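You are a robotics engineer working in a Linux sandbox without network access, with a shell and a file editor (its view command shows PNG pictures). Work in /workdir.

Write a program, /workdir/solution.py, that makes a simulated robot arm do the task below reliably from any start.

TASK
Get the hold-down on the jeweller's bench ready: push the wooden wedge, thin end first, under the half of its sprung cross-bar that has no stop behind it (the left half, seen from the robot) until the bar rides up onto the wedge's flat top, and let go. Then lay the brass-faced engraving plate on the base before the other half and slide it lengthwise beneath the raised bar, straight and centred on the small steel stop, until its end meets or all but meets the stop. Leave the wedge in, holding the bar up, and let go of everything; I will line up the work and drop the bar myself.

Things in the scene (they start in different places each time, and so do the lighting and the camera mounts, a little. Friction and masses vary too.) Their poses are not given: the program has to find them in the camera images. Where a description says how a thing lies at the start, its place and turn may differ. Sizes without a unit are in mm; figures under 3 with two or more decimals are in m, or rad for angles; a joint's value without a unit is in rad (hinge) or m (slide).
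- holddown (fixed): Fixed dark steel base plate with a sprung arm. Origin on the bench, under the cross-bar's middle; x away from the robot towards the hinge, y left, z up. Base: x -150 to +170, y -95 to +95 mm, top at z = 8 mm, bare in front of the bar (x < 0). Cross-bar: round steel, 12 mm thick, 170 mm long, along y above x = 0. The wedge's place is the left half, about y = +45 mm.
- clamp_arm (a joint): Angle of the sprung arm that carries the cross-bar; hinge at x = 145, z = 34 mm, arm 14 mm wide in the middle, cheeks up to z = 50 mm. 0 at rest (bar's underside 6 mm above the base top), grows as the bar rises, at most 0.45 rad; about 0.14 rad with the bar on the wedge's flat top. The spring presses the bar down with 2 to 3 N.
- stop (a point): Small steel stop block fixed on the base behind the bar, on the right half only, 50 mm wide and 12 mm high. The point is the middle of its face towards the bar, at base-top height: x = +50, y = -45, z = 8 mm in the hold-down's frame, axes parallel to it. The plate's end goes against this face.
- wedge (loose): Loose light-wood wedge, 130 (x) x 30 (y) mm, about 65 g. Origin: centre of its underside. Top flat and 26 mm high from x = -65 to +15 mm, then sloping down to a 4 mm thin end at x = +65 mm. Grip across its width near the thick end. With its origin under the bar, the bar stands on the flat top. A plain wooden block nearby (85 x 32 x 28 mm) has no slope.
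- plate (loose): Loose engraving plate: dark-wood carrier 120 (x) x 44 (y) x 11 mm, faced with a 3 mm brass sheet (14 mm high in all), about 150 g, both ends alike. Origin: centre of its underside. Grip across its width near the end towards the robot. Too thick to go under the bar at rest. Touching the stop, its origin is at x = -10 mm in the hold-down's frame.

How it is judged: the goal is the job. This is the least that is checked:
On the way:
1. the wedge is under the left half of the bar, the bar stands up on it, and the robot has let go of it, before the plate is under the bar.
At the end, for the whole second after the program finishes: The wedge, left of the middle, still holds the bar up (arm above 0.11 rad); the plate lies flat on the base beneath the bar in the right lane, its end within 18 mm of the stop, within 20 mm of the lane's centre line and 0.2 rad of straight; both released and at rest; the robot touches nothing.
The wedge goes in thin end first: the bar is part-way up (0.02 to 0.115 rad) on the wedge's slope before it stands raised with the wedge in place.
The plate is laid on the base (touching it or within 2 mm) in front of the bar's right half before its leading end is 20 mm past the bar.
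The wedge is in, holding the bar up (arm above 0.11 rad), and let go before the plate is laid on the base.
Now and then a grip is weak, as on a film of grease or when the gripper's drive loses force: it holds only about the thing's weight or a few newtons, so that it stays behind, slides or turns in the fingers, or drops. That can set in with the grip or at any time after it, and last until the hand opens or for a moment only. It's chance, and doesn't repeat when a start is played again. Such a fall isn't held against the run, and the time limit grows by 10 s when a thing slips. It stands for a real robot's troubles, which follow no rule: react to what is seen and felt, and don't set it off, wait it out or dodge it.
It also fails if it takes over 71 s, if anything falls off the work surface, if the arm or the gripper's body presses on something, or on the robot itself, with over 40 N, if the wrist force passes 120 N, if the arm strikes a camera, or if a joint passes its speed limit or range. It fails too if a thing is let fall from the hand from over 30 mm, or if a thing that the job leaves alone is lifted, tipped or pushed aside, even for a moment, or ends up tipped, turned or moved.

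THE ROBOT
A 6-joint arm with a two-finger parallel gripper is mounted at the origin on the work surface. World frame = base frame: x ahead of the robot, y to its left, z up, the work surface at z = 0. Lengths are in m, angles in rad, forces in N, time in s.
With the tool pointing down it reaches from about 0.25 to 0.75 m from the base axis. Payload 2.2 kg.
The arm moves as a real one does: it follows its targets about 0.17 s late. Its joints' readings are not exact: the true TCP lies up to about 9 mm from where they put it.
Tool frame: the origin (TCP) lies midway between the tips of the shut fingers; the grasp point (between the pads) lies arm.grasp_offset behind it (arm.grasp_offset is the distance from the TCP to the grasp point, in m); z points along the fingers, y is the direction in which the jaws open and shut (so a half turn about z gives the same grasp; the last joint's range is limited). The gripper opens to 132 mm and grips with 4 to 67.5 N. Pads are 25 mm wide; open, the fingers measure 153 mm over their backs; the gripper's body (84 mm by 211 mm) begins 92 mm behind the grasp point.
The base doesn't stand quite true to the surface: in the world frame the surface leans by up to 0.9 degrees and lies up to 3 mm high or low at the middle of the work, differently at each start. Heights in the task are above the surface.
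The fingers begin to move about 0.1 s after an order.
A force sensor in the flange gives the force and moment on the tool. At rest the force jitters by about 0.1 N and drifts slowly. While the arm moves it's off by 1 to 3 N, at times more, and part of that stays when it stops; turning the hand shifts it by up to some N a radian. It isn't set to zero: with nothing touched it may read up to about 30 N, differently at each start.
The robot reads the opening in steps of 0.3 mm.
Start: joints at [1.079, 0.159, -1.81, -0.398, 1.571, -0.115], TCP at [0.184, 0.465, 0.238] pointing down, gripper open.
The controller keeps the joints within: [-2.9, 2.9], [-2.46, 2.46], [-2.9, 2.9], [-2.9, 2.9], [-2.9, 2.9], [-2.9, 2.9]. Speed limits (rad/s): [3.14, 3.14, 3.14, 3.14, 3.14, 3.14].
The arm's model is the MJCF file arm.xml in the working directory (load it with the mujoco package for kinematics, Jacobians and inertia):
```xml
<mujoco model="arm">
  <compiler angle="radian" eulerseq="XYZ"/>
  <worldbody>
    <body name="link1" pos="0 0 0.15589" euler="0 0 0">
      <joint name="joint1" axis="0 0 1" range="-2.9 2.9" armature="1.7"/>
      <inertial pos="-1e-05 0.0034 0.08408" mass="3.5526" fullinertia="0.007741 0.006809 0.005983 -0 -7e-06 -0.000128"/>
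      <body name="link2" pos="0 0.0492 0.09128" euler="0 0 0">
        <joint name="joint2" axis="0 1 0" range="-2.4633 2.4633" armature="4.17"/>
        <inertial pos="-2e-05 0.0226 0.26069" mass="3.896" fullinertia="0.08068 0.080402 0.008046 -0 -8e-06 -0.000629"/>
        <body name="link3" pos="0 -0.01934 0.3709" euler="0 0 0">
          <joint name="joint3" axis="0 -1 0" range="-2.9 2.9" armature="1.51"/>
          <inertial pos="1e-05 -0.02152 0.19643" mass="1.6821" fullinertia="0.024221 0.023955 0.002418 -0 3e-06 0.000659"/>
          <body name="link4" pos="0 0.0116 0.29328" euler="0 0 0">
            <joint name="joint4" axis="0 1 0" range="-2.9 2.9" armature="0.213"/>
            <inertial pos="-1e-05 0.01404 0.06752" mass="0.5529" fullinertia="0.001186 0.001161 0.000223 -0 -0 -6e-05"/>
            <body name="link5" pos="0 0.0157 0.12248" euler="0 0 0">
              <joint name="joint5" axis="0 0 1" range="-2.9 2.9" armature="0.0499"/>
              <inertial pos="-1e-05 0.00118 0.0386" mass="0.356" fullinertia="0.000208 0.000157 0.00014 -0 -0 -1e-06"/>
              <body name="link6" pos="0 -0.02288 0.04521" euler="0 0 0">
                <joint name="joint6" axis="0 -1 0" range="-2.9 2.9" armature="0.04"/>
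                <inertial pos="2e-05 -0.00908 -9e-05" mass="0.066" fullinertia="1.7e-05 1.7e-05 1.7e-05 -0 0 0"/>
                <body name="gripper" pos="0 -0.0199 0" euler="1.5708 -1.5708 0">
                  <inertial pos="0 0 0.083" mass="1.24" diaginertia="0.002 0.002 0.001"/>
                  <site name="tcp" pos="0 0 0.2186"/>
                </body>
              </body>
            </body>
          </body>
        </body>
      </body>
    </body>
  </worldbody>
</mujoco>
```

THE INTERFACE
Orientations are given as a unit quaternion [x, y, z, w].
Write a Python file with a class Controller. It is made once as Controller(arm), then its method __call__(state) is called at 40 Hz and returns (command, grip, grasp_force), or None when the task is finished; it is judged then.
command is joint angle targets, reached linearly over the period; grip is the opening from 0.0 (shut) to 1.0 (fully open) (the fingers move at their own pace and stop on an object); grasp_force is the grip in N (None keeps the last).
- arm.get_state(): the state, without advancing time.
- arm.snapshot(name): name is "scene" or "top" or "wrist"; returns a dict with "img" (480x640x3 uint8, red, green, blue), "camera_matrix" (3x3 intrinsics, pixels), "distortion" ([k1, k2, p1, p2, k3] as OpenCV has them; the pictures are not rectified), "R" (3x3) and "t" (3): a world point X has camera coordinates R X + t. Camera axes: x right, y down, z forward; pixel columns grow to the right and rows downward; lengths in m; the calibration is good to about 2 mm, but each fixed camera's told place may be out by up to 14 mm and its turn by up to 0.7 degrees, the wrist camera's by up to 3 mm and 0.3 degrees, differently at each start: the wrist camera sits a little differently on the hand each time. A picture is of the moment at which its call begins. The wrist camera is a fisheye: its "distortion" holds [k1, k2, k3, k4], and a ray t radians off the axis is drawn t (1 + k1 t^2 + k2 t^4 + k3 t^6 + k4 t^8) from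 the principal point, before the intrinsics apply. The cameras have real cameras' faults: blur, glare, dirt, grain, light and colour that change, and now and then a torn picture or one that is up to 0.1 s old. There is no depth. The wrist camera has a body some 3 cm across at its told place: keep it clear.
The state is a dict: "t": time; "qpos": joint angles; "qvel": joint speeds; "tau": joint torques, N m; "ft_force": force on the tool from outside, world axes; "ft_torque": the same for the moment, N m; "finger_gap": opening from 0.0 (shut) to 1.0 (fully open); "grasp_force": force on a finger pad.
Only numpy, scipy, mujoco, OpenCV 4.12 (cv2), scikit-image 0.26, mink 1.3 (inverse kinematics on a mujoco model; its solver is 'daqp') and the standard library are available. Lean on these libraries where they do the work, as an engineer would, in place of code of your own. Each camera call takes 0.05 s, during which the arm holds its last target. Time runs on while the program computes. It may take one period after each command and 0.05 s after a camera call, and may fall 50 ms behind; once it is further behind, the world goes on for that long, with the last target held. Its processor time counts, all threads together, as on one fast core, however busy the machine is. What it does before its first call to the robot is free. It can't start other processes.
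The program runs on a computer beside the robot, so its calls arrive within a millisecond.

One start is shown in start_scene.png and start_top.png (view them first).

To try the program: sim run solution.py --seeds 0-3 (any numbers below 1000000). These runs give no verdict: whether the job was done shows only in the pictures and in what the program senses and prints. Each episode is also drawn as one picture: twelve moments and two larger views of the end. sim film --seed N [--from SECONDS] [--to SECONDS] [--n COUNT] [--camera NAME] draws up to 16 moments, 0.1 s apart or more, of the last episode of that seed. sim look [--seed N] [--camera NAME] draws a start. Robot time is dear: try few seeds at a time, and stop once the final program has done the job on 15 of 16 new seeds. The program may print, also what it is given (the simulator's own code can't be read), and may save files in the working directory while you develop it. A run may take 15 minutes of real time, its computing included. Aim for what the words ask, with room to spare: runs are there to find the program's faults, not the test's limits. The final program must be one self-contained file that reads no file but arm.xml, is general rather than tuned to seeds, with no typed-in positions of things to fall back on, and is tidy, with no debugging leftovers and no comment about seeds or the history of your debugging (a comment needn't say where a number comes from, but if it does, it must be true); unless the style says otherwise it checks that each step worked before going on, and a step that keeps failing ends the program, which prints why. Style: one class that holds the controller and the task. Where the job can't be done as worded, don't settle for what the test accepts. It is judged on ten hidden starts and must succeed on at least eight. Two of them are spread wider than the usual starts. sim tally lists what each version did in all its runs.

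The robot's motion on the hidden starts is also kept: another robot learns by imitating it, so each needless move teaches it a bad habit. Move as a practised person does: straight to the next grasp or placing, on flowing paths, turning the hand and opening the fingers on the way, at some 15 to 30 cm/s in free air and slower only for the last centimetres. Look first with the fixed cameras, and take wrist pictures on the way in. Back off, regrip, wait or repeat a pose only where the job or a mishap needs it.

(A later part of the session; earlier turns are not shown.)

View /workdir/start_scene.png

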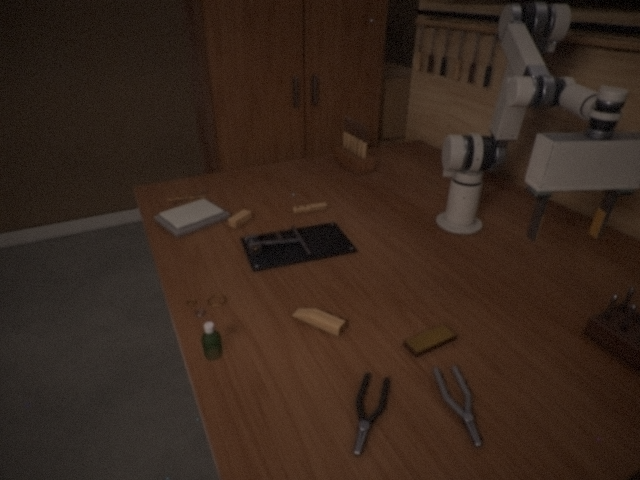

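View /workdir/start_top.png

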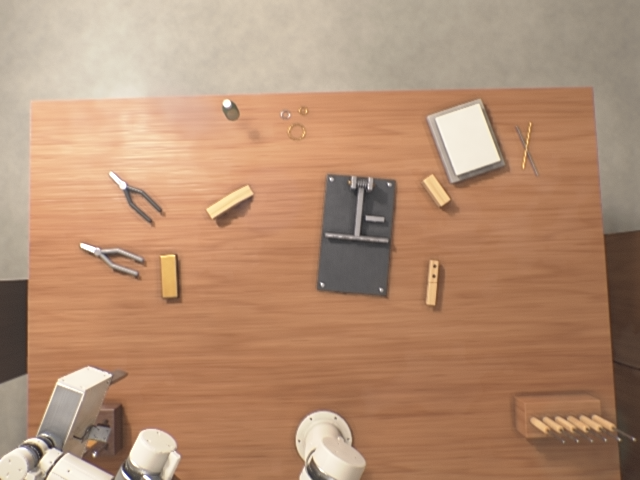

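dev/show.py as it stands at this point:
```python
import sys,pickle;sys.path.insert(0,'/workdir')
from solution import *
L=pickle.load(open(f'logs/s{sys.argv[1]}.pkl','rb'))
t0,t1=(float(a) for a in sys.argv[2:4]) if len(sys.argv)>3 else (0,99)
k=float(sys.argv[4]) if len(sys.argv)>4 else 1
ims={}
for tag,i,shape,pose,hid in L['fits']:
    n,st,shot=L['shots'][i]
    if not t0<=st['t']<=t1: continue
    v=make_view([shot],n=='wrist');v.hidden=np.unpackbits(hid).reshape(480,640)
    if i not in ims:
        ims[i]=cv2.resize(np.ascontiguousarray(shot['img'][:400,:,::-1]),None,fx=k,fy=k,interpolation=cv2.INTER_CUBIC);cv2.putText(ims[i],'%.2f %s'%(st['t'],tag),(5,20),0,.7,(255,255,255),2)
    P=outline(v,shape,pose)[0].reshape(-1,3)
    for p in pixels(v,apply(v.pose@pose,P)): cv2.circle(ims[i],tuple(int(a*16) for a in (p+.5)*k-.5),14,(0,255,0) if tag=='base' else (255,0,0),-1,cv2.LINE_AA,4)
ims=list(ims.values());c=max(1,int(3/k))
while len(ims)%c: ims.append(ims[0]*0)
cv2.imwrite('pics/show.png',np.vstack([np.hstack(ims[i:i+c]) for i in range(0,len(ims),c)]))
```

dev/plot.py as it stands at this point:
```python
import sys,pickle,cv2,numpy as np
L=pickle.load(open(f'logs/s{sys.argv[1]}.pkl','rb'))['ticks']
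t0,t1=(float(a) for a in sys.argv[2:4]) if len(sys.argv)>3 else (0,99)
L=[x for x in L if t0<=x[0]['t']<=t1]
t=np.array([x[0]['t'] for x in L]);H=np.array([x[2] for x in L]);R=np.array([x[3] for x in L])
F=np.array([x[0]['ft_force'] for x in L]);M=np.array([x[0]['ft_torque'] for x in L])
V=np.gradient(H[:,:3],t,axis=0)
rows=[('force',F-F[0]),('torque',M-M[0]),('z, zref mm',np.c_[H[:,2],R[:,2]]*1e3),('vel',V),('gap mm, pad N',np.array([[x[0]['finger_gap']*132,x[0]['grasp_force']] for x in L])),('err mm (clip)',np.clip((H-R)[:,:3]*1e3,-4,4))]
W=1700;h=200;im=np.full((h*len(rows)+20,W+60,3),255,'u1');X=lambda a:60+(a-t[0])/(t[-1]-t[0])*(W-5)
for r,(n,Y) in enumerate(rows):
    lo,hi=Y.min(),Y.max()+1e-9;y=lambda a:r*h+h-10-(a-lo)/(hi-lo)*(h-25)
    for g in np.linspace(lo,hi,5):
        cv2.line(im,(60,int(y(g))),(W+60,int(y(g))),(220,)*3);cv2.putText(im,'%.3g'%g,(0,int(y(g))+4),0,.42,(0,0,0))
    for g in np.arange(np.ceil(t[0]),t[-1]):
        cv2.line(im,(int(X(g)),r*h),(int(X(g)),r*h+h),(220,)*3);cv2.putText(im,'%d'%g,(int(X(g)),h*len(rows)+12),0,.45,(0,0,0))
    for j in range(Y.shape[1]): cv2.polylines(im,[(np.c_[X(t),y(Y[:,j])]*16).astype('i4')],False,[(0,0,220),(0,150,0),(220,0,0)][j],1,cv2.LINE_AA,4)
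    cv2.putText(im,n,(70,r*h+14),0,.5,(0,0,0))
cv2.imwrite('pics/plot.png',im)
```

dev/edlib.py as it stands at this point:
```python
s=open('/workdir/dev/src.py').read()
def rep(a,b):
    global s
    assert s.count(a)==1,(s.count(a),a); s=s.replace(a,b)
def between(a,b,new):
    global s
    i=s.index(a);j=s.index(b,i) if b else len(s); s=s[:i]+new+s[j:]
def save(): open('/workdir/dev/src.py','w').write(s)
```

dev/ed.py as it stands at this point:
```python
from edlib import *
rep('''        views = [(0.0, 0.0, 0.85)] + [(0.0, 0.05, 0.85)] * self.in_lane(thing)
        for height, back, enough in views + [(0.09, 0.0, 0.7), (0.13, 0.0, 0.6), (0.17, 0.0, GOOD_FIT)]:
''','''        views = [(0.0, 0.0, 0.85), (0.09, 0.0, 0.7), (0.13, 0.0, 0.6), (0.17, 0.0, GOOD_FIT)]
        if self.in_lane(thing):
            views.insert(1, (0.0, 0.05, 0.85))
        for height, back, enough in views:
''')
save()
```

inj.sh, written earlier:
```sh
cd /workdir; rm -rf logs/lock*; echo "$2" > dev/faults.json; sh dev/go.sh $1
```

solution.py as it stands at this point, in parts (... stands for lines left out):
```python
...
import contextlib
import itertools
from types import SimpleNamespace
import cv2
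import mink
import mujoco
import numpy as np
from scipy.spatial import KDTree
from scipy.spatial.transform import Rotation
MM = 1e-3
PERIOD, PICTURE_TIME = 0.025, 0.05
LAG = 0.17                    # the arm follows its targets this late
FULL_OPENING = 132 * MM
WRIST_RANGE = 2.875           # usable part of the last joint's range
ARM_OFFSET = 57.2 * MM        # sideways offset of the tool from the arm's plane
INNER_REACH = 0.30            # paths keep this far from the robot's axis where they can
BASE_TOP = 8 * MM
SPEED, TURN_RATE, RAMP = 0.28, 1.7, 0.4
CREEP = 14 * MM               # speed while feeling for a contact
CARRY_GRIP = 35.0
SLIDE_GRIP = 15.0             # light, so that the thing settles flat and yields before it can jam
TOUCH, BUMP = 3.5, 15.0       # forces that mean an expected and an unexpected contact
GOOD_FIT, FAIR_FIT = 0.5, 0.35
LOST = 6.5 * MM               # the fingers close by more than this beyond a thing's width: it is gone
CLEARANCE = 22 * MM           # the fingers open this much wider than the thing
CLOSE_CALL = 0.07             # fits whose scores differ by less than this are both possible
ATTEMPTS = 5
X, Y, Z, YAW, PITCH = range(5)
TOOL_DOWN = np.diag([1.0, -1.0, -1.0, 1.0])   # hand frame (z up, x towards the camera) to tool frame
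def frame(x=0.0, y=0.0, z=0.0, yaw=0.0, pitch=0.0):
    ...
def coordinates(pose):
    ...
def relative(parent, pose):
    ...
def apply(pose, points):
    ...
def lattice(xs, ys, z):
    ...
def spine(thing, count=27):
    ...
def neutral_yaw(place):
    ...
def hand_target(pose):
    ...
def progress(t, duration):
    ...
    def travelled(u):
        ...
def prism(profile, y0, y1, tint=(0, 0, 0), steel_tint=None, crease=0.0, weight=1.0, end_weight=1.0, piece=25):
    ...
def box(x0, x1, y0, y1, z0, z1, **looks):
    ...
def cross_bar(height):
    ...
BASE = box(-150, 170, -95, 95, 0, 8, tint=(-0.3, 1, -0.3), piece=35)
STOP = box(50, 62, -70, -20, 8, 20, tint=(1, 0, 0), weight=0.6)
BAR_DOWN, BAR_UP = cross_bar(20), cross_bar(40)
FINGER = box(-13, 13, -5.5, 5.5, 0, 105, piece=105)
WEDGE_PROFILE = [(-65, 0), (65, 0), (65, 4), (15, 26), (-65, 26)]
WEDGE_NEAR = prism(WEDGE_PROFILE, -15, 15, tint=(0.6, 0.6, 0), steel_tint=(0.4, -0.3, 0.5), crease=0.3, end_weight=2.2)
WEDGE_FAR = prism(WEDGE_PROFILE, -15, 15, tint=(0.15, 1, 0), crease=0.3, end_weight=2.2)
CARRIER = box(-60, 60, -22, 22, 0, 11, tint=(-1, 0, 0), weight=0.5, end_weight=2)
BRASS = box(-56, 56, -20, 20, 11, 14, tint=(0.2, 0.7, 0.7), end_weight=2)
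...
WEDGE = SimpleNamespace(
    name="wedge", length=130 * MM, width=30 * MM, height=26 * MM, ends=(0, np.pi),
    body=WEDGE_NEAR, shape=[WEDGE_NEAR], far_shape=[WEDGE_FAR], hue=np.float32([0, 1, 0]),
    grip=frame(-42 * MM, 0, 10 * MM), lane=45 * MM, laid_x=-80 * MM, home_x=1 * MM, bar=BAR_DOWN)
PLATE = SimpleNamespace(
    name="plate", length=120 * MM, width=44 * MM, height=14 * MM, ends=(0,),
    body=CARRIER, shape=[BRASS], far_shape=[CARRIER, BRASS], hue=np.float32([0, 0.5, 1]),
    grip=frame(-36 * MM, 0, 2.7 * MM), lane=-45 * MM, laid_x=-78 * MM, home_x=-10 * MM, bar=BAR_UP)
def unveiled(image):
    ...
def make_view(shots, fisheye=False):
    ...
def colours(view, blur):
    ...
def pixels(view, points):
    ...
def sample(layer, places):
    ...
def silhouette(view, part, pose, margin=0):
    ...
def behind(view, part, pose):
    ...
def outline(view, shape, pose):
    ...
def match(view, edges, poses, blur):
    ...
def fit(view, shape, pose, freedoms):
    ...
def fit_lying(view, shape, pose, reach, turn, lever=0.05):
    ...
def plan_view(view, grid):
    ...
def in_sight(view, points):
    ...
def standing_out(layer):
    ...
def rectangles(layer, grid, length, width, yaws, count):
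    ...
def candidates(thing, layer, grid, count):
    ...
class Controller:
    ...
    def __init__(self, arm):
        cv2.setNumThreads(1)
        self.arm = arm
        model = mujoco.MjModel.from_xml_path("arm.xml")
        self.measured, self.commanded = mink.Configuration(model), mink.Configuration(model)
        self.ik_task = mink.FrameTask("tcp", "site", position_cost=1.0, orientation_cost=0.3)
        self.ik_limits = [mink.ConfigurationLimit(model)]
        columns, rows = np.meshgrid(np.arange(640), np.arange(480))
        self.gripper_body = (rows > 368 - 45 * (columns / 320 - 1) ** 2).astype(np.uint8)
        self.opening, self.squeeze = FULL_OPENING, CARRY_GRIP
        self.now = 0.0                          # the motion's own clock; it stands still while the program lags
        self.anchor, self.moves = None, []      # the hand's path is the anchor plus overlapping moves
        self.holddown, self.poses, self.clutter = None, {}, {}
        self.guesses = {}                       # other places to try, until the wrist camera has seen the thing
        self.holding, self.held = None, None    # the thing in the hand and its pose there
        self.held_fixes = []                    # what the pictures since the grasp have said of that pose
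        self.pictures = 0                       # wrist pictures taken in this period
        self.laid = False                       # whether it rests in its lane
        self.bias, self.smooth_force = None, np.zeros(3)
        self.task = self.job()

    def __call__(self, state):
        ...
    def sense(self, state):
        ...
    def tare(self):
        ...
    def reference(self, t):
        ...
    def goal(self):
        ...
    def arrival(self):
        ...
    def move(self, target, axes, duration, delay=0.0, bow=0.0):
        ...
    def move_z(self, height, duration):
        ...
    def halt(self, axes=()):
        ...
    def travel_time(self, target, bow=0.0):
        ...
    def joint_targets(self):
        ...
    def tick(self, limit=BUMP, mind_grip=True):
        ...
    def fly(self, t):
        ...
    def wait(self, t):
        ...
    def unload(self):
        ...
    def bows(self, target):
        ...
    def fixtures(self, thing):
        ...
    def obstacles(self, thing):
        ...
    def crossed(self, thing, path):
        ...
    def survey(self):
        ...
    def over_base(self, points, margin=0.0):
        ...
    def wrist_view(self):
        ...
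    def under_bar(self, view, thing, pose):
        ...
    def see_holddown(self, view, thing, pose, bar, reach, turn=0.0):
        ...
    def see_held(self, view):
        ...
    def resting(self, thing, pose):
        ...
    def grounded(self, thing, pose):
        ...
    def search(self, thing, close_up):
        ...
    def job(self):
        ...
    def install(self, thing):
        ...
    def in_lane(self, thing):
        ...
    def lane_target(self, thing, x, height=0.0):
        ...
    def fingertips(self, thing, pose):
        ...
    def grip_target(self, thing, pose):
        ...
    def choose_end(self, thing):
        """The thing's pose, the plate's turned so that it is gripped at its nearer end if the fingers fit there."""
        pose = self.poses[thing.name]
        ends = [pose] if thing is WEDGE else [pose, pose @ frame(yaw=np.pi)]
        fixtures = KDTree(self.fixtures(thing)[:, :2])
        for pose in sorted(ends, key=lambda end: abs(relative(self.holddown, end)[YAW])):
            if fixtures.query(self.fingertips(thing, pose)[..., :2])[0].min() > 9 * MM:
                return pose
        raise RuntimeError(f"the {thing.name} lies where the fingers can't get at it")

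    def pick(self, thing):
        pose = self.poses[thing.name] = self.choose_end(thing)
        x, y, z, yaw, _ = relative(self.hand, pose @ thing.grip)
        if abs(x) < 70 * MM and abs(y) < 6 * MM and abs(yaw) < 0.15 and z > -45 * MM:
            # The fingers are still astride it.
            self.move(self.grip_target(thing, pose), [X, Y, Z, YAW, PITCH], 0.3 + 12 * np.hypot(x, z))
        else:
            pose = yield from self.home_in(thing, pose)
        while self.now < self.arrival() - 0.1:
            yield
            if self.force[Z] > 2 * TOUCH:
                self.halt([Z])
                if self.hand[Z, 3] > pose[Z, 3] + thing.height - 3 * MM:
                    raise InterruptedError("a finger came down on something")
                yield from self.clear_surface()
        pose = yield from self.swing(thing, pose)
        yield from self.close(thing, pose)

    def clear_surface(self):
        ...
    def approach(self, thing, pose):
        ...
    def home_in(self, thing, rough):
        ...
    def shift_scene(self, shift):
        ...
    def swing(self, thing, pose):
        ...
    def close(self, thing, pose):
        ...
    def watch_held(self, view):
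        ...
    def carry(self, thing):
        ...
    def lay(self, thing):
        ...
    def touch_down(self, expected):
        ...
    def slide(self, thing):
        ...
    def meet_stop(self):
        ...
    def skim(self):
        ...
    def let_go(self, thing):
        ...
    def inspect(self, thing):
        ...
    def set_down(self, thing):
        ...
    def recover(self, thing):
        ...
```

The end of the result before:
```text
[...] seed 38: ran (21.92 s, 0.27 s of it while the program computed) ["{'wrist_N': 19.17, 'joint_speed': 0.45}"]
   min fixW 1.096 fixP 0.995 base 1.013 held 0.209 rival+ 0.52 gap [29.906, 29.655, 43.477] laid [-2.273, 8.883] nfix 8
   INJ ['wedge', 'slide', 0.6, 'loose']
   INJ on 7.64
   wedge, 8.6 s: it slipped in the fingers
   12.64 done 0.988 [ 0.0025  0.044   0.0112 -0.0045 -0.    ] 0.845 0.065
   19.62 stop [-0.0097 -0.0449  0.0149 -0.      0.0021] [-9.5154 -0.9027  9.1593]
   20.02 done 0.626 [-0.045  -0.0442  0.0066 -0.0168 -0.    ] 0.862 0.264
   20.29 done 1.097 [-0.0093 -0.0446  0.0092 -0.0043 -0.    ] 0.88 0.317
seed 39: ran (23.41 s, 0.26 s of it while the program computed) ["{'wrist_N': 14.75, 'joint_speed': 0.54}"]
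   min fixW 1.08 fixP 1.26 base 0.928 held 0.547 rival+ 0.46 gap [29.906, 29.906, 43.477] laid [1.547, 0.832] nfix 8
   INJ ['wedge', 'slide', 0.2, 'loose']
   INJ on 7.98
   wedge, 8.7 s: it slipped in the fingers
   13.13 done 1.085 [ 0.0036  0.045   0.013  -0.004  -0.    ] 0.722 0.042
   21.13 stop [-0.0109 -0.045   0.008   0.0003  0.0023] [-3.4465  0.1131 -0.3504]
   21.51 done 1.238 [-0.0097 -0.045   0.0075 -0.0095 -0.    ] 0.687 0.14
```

```bash
cd /workdir && awk '/^seed 38: /,/^seed 39: /' logs/out.txt | cut -c1-200 | tail -32; python dev/show.py 38 16.5 20.5 && python dev/plot.py 38 15.5 20.5
```

View /workdir/pics/plot.png

View /workdir/pics/show.png

```text
    10.02 search 0.992 True [ 0.4803  0.0829  0.0201  0.0394 -0.    ]
    10.77 closed 29.655 34.909 [ 0.0417  0.0001 -0.0105  0.0004  0.001 ]
    11.42 held 0.954 [-0.0029 -0.0006  0.0044  0.0066 -0.    ] 0.979 [-0.0017 -0.     -0.0019  0.     -0.1211]
    11.92 held 0.982 [-0.0015 -0.0005  0.0044  0.0064  0.    ] 0.992 [-0.001   0.     -0.0014 -0.     -0.0505]
    12.64 base 1.062 [ 0.5345  0.0408  0.0057  0.0455 -0.    ]
    12.64 done 0.988 [ 0.0025  0.044   0.0112 -0.0045 -0.    ] 0.845 0.065
    wedge in place: off by 1.5 mm along its lane, -1.0 mm across and -0.005 rad
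    14.04 fix plate 0.995 [ 0.4123 -0.1778  0.0121 -0.1346 -0.    ]
    14.29 fix plate 1.133 [ 0.4123 -0.179   0.0068 -0.1252 -0.    ]
    14.54 fix plate 1.152 [ 0.4121 -0.1788  0.0062 -0.1185 -0.    ]
    14.99 fix plate 1.155 [ 0.412  -0.1788  0.006  -0.1168 -0.    ]
    15.62 closed 43.477 34.987 [ 0.0359  0.0001 -0.0029  0.      0.0003]
    15.62 carry [-0.0132  0.0037] 0.046 0.12
    16.17 held 1.124 [ 0.0005  0.0002 -0.0044 -0.0014 -0.    ] 1.137 [-0.0001  0.     -0.0004 -0.      0.0011]
    16.89 held 1.192 [ 0.0003 -0.0002 -0.0044  0.0038 -0.    ] 1.188 [ 0.     -0.     -0.0002 -0.      0.0047]
    16.89 base 1.025 [ 0.5364  0.0416  0.0009  0.062  -0.    ]
    17.17 held 1.17 [-0.      0.0001 -0.0044 -0.0001 -0.    ] 1.177 [ 0.0001  0.     -0.0002 -0.      0.0214]
    17.17 base 1.109 [ 0.5358  0.0406  0.0015  0.054  -0.    ]
    17.44 held 1.152 [-0.      0.     -0.0044 -0.     -0.    ] 1.158 [ 0.      0.     -0.0004  0.      0.0186]
    17.44 base 1.107 [ 0.5355  0.0402  0.0012  0.0521 -0.    ]
    17.84 laid 8.883
    18.54 held 1.07 [ 0.0021 -0.0006 -0.0014  0.0038 -0.    ] 1.097 [ 0.      0.     -0.0005  0.      0.0668]
    19.09 held 1.105 [ 0.0004 -0.0008 -0.0044  0.0031 -0.    ] 1.132 [-0.0002 -0.     -0.0011 -0.      0.0003]
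    19.09 base 1.021 [ 0.5349  0.0402  0.0045  0.054  -0.    ]
    19.62 stop [-0.0097 -0.0449  0.0149 -0.      0.0021] [-9.5154 -0.9027  9.1593]
    20.02 base 1.067 [ 0.5342  0.0398  0.005   0.054  -0.    ]
    20.02 done 0.626 [-0.045  -0.0442  0.0066 -0.0168 -0.    ] 0.862 0.264
    20.29 base 1.063 [ 0.5345  0.0398  0.005   0.054  -0.    ]
    20.29 done 1.097 [-0.0093 -0.0446  0.0092 -0.0043 -0.    ] 0.88 0.317
    plate in place: off by 0.7 mm along its lane, 0.4 mm across and -0.004 rad
    LOG /workdir/logs/1799215069345875952.pkl
seed 39: ran (23.41 s, 0.26 s of it while the program computed)
```

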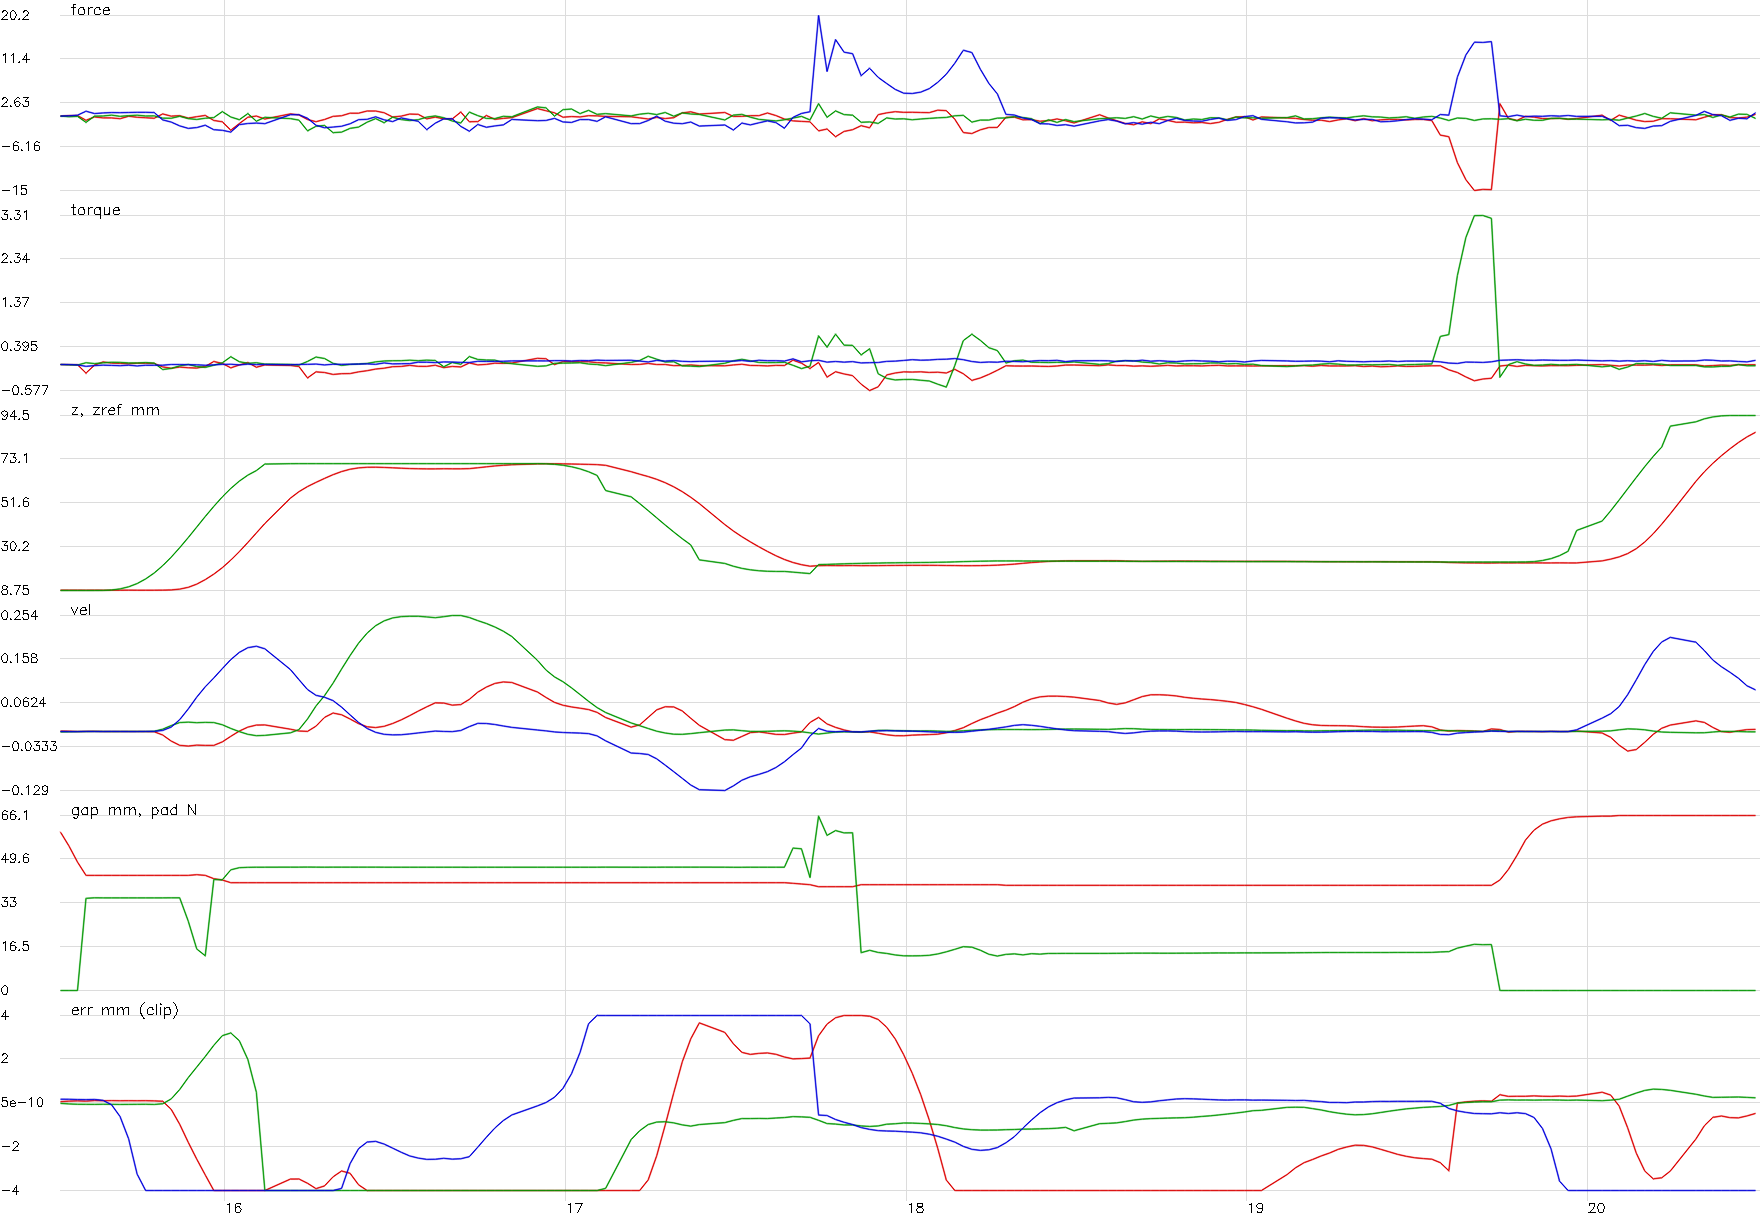

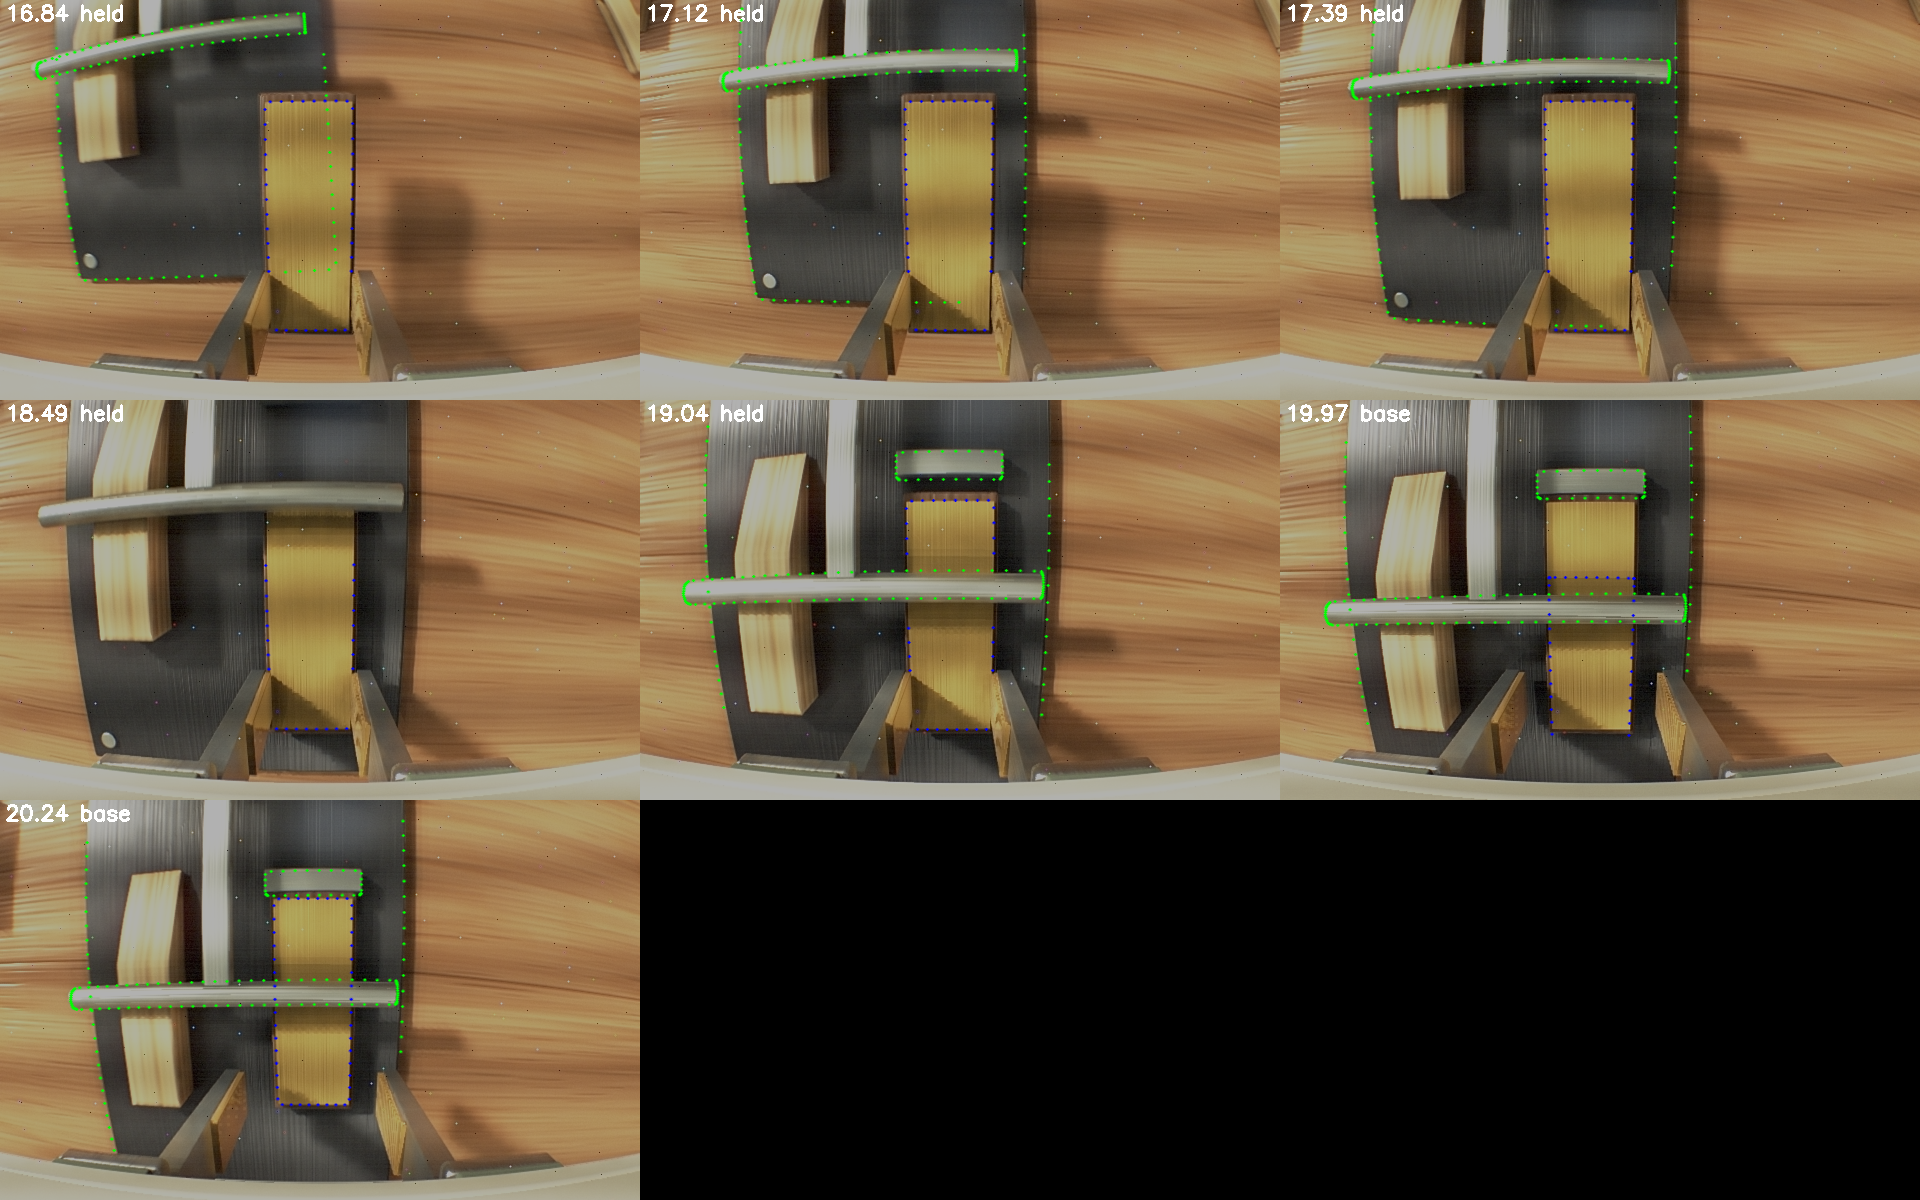

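```bash
cd /workdir && cat > dev/ed.py <<'EOF'
from edlib import *
rep('''            pose = self.poses[thing.name]
            self.see_holddown(view, thing, pose, BAR_UP, 3 * MM)
''','''            self.see_holddown(view, thing, self.poses[thing.name], BAR_UP, 3 * MM)
            pose = self.resting(thing, self.poses[thing.name])
''')
rep('''        self.pictures = 0                       # wrist pictures taken in this period
        self.laid = False                       # whether it rests in its lane
''','''        self.laid = False                       # whether the thing rests in its lane
        self.pictures = 0                       # wrist pictures taken in this period
''')
save()
EOF
python dev/ed.py && python dev/mk.py && python -m py_compile solution.py && awk 'length>120{print FILENAME": "FNR}' solution.py; grep -n -i "note\|seed\|debug\|open(" solution.py; python - <<'EOF'
import ast,re,collections
src=open('/workdir/solution.py').read();t=ast.parse(src)
loads=collections.Counter()
for n in ast.walk(t):
    if isinstance(n,ast.Name) and isinstance(n.ctx,ast.Load): loads[n.id]+=1
    if isinstance(n,ast.Attribute) and isinstance(n.ctx,ast.Load): loads[n.attr]+=1
for n in ast.walk(t):
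    if isinstance(n,ast.FunctionDef):
        if not loads[n.name] and not n.name.startswith('__'): print('unused def',n.name)
        st={m.id for m in ast.walk(n) if isinstance(m,ast.Name) and isinstance(m.ctx,ast.Store)}|{a.arg for a in n.args.args}
        ld={m.id for m in ast.walk(n) if isinstance(m,ast.Name) and isinstance(m.ctx,ast.Load)}
        u=st-ld-{'_','self'}
        if u: print(n.name,u)
    if isinstance(n,ast.Name) and isinstance(n.ctx,ast.Store) and not loads[n.id] and n.id!='_': print('name',n.id)
    if isinstance(n,ast.Attribute) and isinstance(n.ctx,ast.Store) and not loads[n.attr]: print('attr',n.attr)
    if isinstance(n,(ast.Import,ast.ImportFrom)):
        for a in n.names:
            if not loads[a.asname or a.name]: print('import',a.name)
EOF
wc -l solution.py; grep -n -B3 -A3 "# Moving" solution.py; sim run solution.py --seeds 100-103
```

```text
1010 solution.py
390-        self.bias, self.force = self.bias + self.smooth_force, self.force - self.smooth_force
391-        self.smooth_force = np.zeros(3)
392-
393:    # Moving
394-
395-    def reference(self, t):
396-        place = self.anchor.copy()
seed 100: ran (20.86 s, 0.36 s of it while the program computed)
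  peaks (forces smoothed over 0.04 s; joint_speed as a share of its limit): {'wrist_N': 20.78, 'joint_speed': 0.41}
  printed:
    wedge, 7.6 s: nothing was felt beneath it
    wedge in place: off by 0.7 mm along its lane, 0.1 mm across and 0.002 rad
    plate in place: off by 0.4 mm along its lane, 0.1 mm across and -0.007 rad
seed 101: ran (19.85 s, 0.17 s of it while the program computed)
  peaks (forces smoothed over 0.04 s; joint_speed as a share of its limit): {'wrist_N': 19.67, 'joint_speed': 0.51}
  printed:
    wedge in place: off by 3.0 mm along its lane, -0.1 mm across and 0.009 rad
    plate in place: off by -1.2 mm along its lane, -0.1 mm across and -0.004 rad
seed 102: ran (20.42 s, 0.29 s of it while the program computed)
  peaks (forces smoothed over 0.04 s; joint_speed as a share of its limit): {'wrist_N': 16.25, 'joint_speed': 0.32}
  printed:
    wedge in place: off by 2.9 mm along its lane, 0.6 mm across and -0.000 rad
    plate in place: off by 0.0 mm along its lane, 0.4 mm across and -0.007 rad
seed 103: ran (20.13 s, 0.18 s of it while the program computed)
  peaks (forces smoothed over 0.04 s; joint_speed as a share of its limit): {'wrist_N': 15.81, 'joint_speed': 0.4}
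  printed:
    wedge in place: off by 2.0 mm along its lane, -1.5 mm across and -0.006 rad
    plate in place: off by 0.8 mm along its lane, -0.1 mm across and -0.003 rad
seed 100 drawn, picture: /workdir/pics/film_94_100.png
seed 101 drawn, picture: /workdir/pics/film_94_101.png
seed 102 drawn, picture: /workdir/pics/film_94_102.png
seed 103 drawn, picture: /workdir/pics/film_94_103.png
4 run
```

View /workdir/pics/film_94_100.png

```bash
cd /workdir && sim film --seed 100 --from 6.0 --to 9.8 --n 16
```

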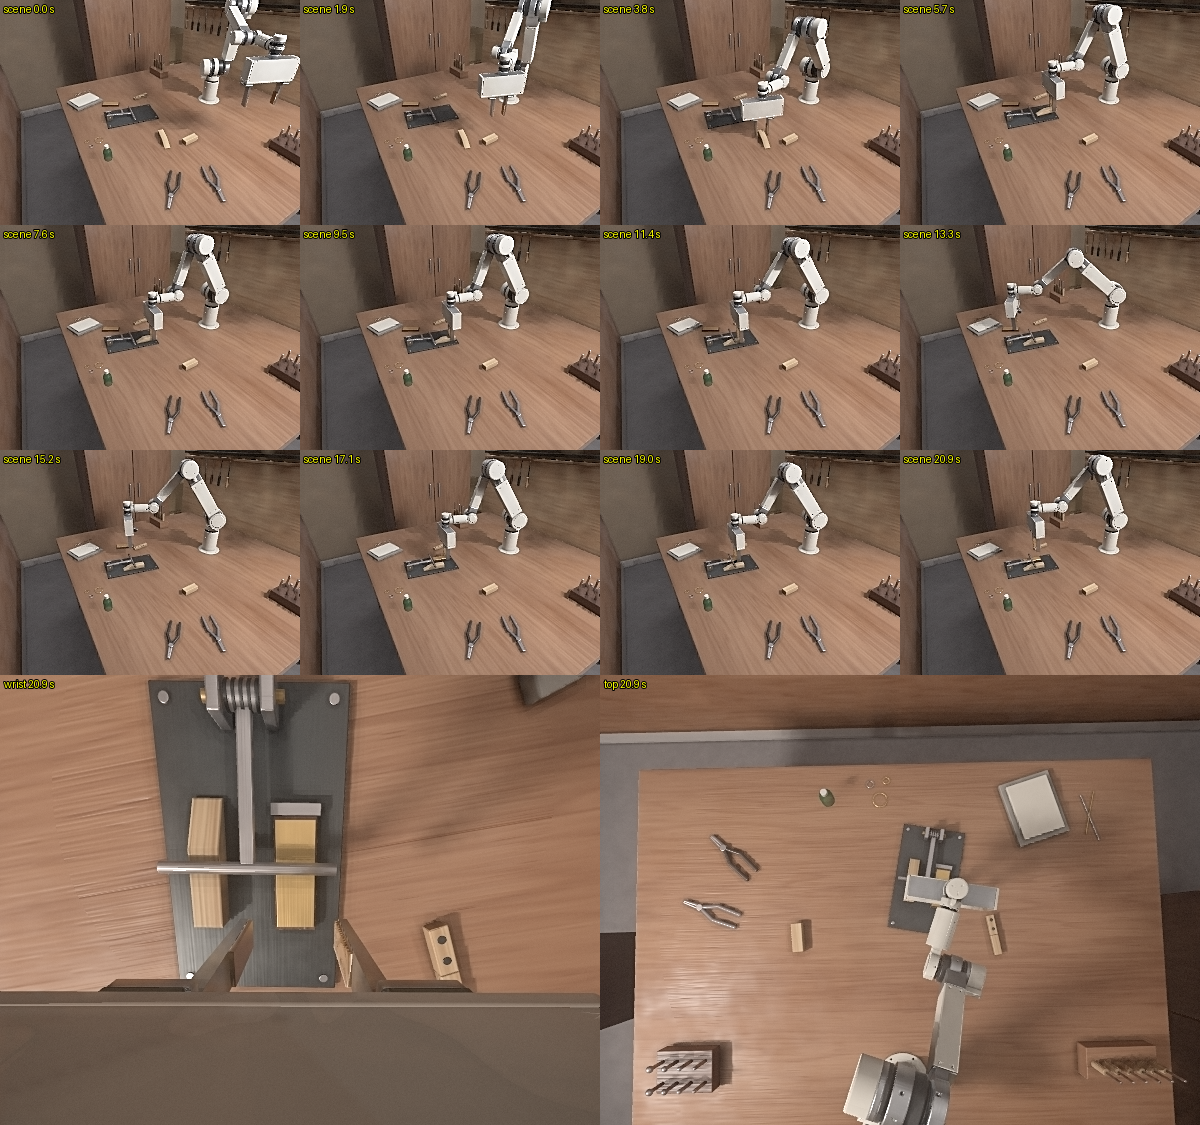

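```text
picture: /workdir/pics/part_3_100.png
```

```bash
cd /workdir && sim run solution.py --seeds 104-107; sh dev/inj.sh 100 '[]'; grep -E "base|laid|closed|fix" logs/out.txt | cut -c1-150
```

```text
seed 104: ran (19.52 s, 0.3 s of it while the program computed)
  peaks (forces smoothed over 0.04 s; joint_speed as a share of its limit): {'wrist_N': 16.85, 'joint_speed': 0.58}
  printed:
    wedge in place: off by 2.2 mm along its lane, 0.6 mm across and 0.005 rad
    plate in place: off by -0.7 mm along its lane, -0.2 mm across and 0.001 rad
seed 105: ran (19.07 s, 0.28 s of it while the program computed)
  peaks (forces smoothed over 0.04 s; joint_speed as a share of its limit): {'wrist_N': 18.88, 'joint_speed': 0.37}
  printed:
    wedge in place: off by 1.8 mm along its lane, 0.5 mm across and 0.004 rad
    plate in place: off by 0.9 mm along its lane, 0.4 mm across and -0.005 rad
seed 106: ran (22.73 s, 0.31 s of it while the program computed)
  peaks (forces smoothed over 0.04 s; joint_speed as a share of its limit): {'wrist_N': 20.37, 'joint_speed': 0.5}
  printed:
    wedge in place: off by 3.1 mm along its lane, 0.6 mm across and -0.004 rad
    plate in place: off by 0.7 mm along its lane, 0.3 mm across and -0.000 rad
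seed 107: ran (21.12 s, 0.28 s of it while the program computed)
  peaks (forces smoothed over 0.04 s; joint_speed as a share of its limit): {'wrist_N': 17.09, 'joint_speed': 0.59}
  printed:
    wedge in place: off by 1.9 mm along its lane, -0.2 mm across and -0.010 rad
    plate in place: off by 0.8 mm along its lane, -0.4 mm across and 0.006 rad
seed 104 drawn, picture: /workdir/pics/film_98_104.png
seed 105 drawn, picture: /workdir/pics/film_98_105.png
seed 106 drawn, picture: /workdir/pics/film_98_106.png
seed 107 drawn, picture: /workdir/pics/film_98_107.png
4 run
seed 100: ran (18.37 s, 0.23 s of it while the program computed) ["{'wrist_N': 16.87, 'joint_speed': 0.41}"]
   min fixW 1.033 fixP 1.194 base 0.983 held 1.0 rival+ 0.0 gap [29.655, 43.477] laid [2.84, 4.729] nfix 8
   INJ None
   8.93 done 1.098 [ 0.0021  0.0459  0.0132  0.0045 -0.    ] 0.424 0.108
   16.10 stop [-0.0111 -0.045   0.0122 -0.0001  0.0008] [-4.5839  0.4497 -0.5168]
   16.45 done 1.2 [-0.0092 -0.0445  0.0092 -0.0018 -0.    ] 0.559 0.239
    2.40 fix wedge 1.033 [ 0.5462  0.2266 -0.0012  1.2805 -0.    ]
    2.67 fix wedge 1.186 [ 0.5448  0.2263  0.005   1.2805 -0.    ]
    2.95 fix wedge 1.221 [ 0.5447  0.2263  0.0055  1.284  -0.    ]
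    3.40 fix wedge 1.139 [ 0.5441  0.2259  0.0051  1.2899 -0.    ]
    4.03 closed 29.655 34.993 [ 0.0418  0.0001 -0.0102  0.0001  0.0002]
    5.50 base 1.086 [ 0.5815 -0.0919  0.0006 -0.191  -0.    ]
    5.75 base 1.175 [ 0.582  -0.0896  0.0029 -0.1921 -0.    ]
    6.00 base 1.216 [ 0.5821 -0.0889  0.0023 -0.1895 -0.    ]
    6.72 laid 2.84
    8.93 base 0.983 [ 0.5813 -0.0889  0.0026 -0.191  -0.    ]
    10.22 fix plate 1.194 [ 0.6531 -0.2936  0.0111 -0.549  -0.    ]
    10.47 fix plate 1.284 [ 0.6524 -0.2933  0.0073 -0.5359 -0.    ]
    10.72 fix plate 1.297 [ 0.6524 -0.2931  0.0062 -0.5348 -0.    ]
    11.18 fix plate 1.287 [ 0.6518 -0.2927  0.0056 -0.5331 -0.    ]
    11.80 closed 43.477 35.005 [ 0.0359  0.     -0.0028  0.0001  0.0002]
    13.30 base 1.035 [ 0.5819 -0.0872  0.0002 -0.1792 -0.    ]
    13.55 base 1.027 [ 0.5818 -0.0882  0.0006 -0.1783 -0.    ]
    13.80 base 1.036 [ 0.5807 -0.089   0.0008 -0.1894 -0.    ]
    14.45 laid 4.729
    15.70 base 0.986 [ 0.5816 -0.089   0.0023 -0.1792 -0.    ]
    16.45 base 1.01 [ 0.5797 -0.0891  0.0039 -0.1792 -0.    ]
```

```bash
cd /workdir && sim run solution.py --seeds 108-111; sim run solution.py --seeds 112-115
```

```text
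seed 108: ran (20.79 s, 0.24 s of it while the program computed)
  peaks (forces smoothed over 0.04 s; joint_speed as a share of its limit): {'wrist_N': 16.77, 'joint_speed': 0.37}
  printed:
    wedge in place: off by 0.4 mm along its lane, 0.3 mm across and 0.003 rad
    plate in place: off by 0.9 mm along its lane, 1.0 mm across and 0.009 rad
seed 109: ran (18.79 s, 0.24 s of it while the program computed)
  peaks (forces smoothed over 0.04 s; joint_speed as a share of its limit): {'wrist_N': 17.99, 'joint_speed': 0.31}
  printed:
    wedge in place: off by 1.6 mm along its lane, -0.6 mm across and -0.006 rad
    plate in place: off by -0.8 mm along its lane, -0.6 mm across and -0.005 rad
seed 110: ran (19.07 s, 0.27 s of it while the program computed)
  peaks (forces smoothed over 0.04 s; joint_speed as a share of its limit): {'wrist_N': 19.03, 'joint_speed': 0.52}
  printed:
    wedge in place: off by 0.9 mm along its lane, -0.2 mm across and 0.005 rad
    plate in place: off by 0.9 mm along its lane, 0.4 mm across and -0.002 rad
seed 111: ran (21.97 s, 0.24 s of it while the program computed)
  peaks (forces smoothed over 0.04 s; joint_speed as a share of its limit): {'wrist_N': 14.12, 'joint_speed': 0.49}
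  printed:
    wedge in place: off by 2.4 mm along its lane, 0.3 mm across and -0.001 rad
    plate in place: off by 0.7 mm along its lane, 0.3 mm across and -0.000 rad
seed 108 drawn, picture: /workdir/pics/film_103_108.png
seed 109 drawn, picture: /workdir/pics/film_103_109.png
seed 110 drawn, picture: /workdir/pics/film_103_110.png
seed 111 drawn, picture: /workdir/pics/film_103_111.png
4 run
seed 112: ran (21.51 s, 0.26 s of it while the program computed)
  peaks (forces smoothed over 0.04 s; joint_speed as a share of its limit): {'wrist_N': 19.54, 'joint_speed': 0.48}
  printed:
    wedge in place: off by 3.2 mm along its lane, -0.4 mm across and 0.002 rad
    plate in place: off by -0.3 mm along its lane, -0.0 mm across and 0.005 rad
seed 113: ran (20.52 s, 0.27 s of it while the program computed)
  peaks (forces smoothed over 0.04 s; joint_speed as a share of its limit): {'wrist_N': 16.04, 'joint_speed': 0.3}
  printed:
    wedge in place: off by 1.3 mm along its lane, -0.2 mm across and -0.004 rad
    plate in place: off by -0.4 mm along its lane, -0.0 mm across and -0.000 rad
seed 114: ran (21.97 s, 0.3 s of it while the program computed)
  peaks (forces smoothed over 0.04 s; joint_speed as a share of its limit): {'wrist_N': 19.05, 'joint_speed': 0.43}
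  printed:
    wedge in place: off by 1.9 mm along its lane, -0.1 mm across and -0.000 rad
    plate in place: off by 0.7 mm along its lane, 0.4 mm across and -0.004 rad
seed 115: stopped at 5.10 s: joint 3 passed its speed limit (5.1 s, 0.25 s of it while the program computed)
  peaks (forces smoothed over 0.04 s; joint_speed as a share of its limit): {'wrist_N': 28.85, 'joint_speed': 1.23}
  printed:
    wedge, 4.6 s: the hand bumped into something
    wedge, 4.7 s: the hand bumped into something
seed 112 drawn, picture: /workdir/pics/film_107_112.png
seed 113 drawn, picture: /workdir/pics/film_107_113.png
seed 114 drawn, picture: /workdir/pics/film_107_114.png
seed 115 drawn, picture: /workdir/pics/film_107_115.png
4 run
```

View /workdir/pics/film_107_115.png

```bash
cd /workdir && cp solution.py dev/solution_v1.py; sh dev/inj.sh 115 '[]'; cut -c1-170 logs/out.txt; python dev/plot.py 115 2.5 5.2; python dev/show.py 115 0 5.2
```

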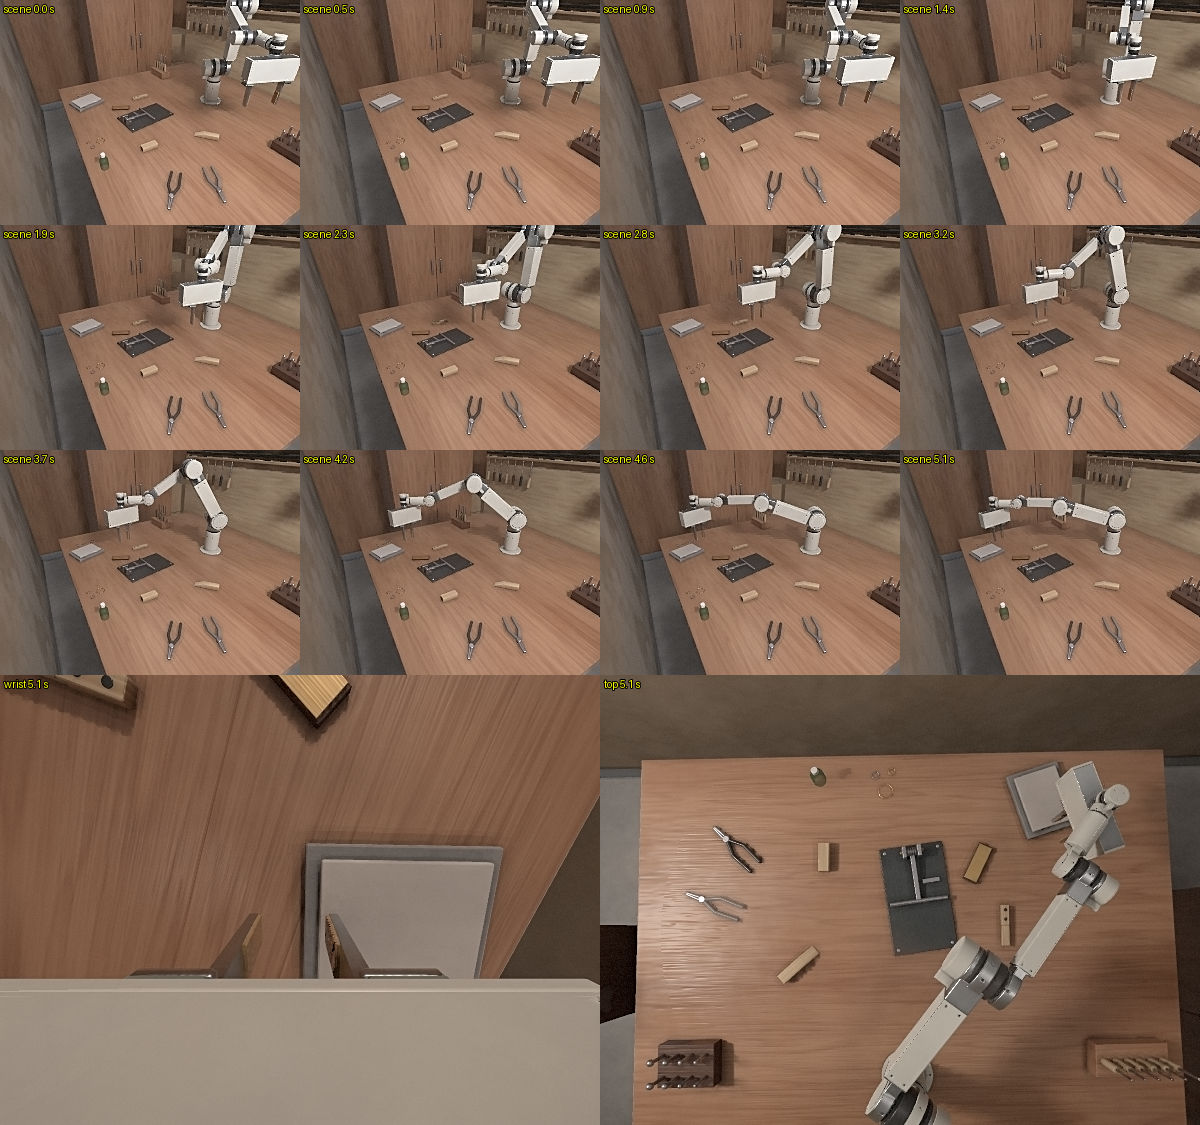

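```text
seed 115: stopped at 5.23 s: joint 4 passed its speed limit (5.23 s, 0.18 s of it while the program computed) ["{'wrist_N': 28.85, 'joint_speed': 1.25}"]
   min fixW 0.878 fixP None base None held None rival+ 0 gap [] laid [] nfix 1
   INJ None
   wedge, 4.5 s: the hand bumped into something
   wedge, 5.2 s: the hand bumped into something
seed 115: stopped at 5.23 s: joint 4 passed its speed limit (5.23 s, 0.18 s of it while the program computed)
  peaks (forces smoothed over 0.04 s; joint_speed as a share of its limit): {'wrist_N': 28.85, 'joint_speed': 1.25}
  printed:
    INJ None
    0.32 survey wedge [0.6021 0.5331 0.5069 0.5044] [ 0.7161 -0.4565  0.      1.8922 -0.    ]
    0.38 survey plate [0.6529 0.4742 0.431  0.4047] [ 0.6078 -0.2198  0.      2.6796 -0.    ]
    wedge, 4.5 s: the hand bumped into something
    5.18 fix wedge 0.878 [ 0.7191 -0.4502  0.0041  1.8636 -0.    ]
    wedge, 5.2 s: the hand bumped into something
seed 115 drawn, picture: /workdir/pics/film_108_115.png
1 run
Traceback (most recent call last):
  File "/workdir/dev/plot.py", line 2, in <module>
    L=pickle.load(open(f'logs/s{sys.argv[1]}.pkl','rb'))['ticks']
                  ~~~~^^^^^^^^^^^^^^^^^^^^^^^^^^^^^^^^^
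FileNotFoundError: [Errno 2] No such file or directory: 'logs/s115.pkl'
Traceback (most recent call last):
  File "/workdir/dev/show.py", line 3, in <module>
    L=pickle.load(open(f'logs/s{sys.argv[1]}.pkl','rb'))
                  ~~~~^^^^^^^^^^^^^^^^^^^^^^^^^^^^^^^^^
FileNotFoundError: [Errno 2] No such file or directory: 'logs/s115.pkl'
```

```bash
cd /workdir && ls dev data | head -80; cat dev/t4.py; cat dev/grab.py dev/cap*.py 2>/dev/null
```

```text
data:
s000.pkl
s001.pkl
s002.pkl
s003.pkl
s004.pkl
s005.pkl
s006.pkl
s007.pkl
s008.pkl
s009.pkl
s010.pkl
s011.pkl
s012.pkl
s013.pkl
s014.pkl
s015.pkl
s016.pkl
s017.pkl
s018.pkl
s019.pkl
s020.pkl
s021.pkl
s022.pkl
s023.pkl
s024.pkl
s025.pkl
s026.pkl
s027.pkl
s028.pkl
s029.pkl
s030.pkl
s031.pkl
s032.pkl
s033.pkl
s034.pkl
s035.pkl
s036.pkl
s037.pkl
s038.pkl
s039.pkl

dev:
ed.py
ed1.py
edlib.py
extra.py
faults.json
go.sh
grab.py
inj.sh
mk.py
mont.py
old.py
plot.py
rect.py
run.py
show.py
solution_v1.py
src.py
sum.py
t1.py
t10.py
t2.py
t3.py
t4.py
t5.py
t6.py
t7.py
t8.py
t9.py
vis.py
import sys,pickle,glob,time;sys.path.insert(0,'/workdir')
from solution import *
np.set_printoptions(precision=2,suppress=True,linewidth=200)
class A:
    def __init__(s,d):s.d=d;s.n={}
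    def snapshot(s,n):
        s.n[n]=s.n.get(n,0)+1
        return s.d.get(n+'2',s.d[n]) if s.n[n]>1 else s.d[n]
T=[]
for f in sorted(glob.glob('data/s*')):
    d=pickle.load(open(f,'rb'));c=Controller(A(d));out=[];c.note=lambda *a:out.extend(a[1:])
    print(f[6:9],c.survey(),*out)
    v=make_view([d['top']]);im=np.ascontiguousarray(d['top']['img'][...,::-1])
    for (n,P),col in zip((c.clutter or {}).items(),[(255,0,0),(0,0,255),(0,160,0)]):
        for p in pixels(v,apply(v.pose,P)): cv2.circle(im,tuple(int(a) for a in p),1,col,-1)
    T.append(im[110:370,140:500])
cv2.imwrite('pics/d0.png',np.vstack([np.hstack(T[i:i+5]) for i in range(0,40,5)]))
import pickle, time, numpy as np
class Controller:
    def __init__(s, arm):
        s.arm=arm
    def __call__(s, st):
        d={'st':st}
        for n in ['top','scene','wrist','top2','scene2','scene3']:
            d[n]=s.arm.snapshot(n.rstrip('23'))
        name='/workdir/data/g_%d.pkl'%time.time_ns()
        pickle.dump(d,open(name,'wb'))
        print(name)
        return None
```

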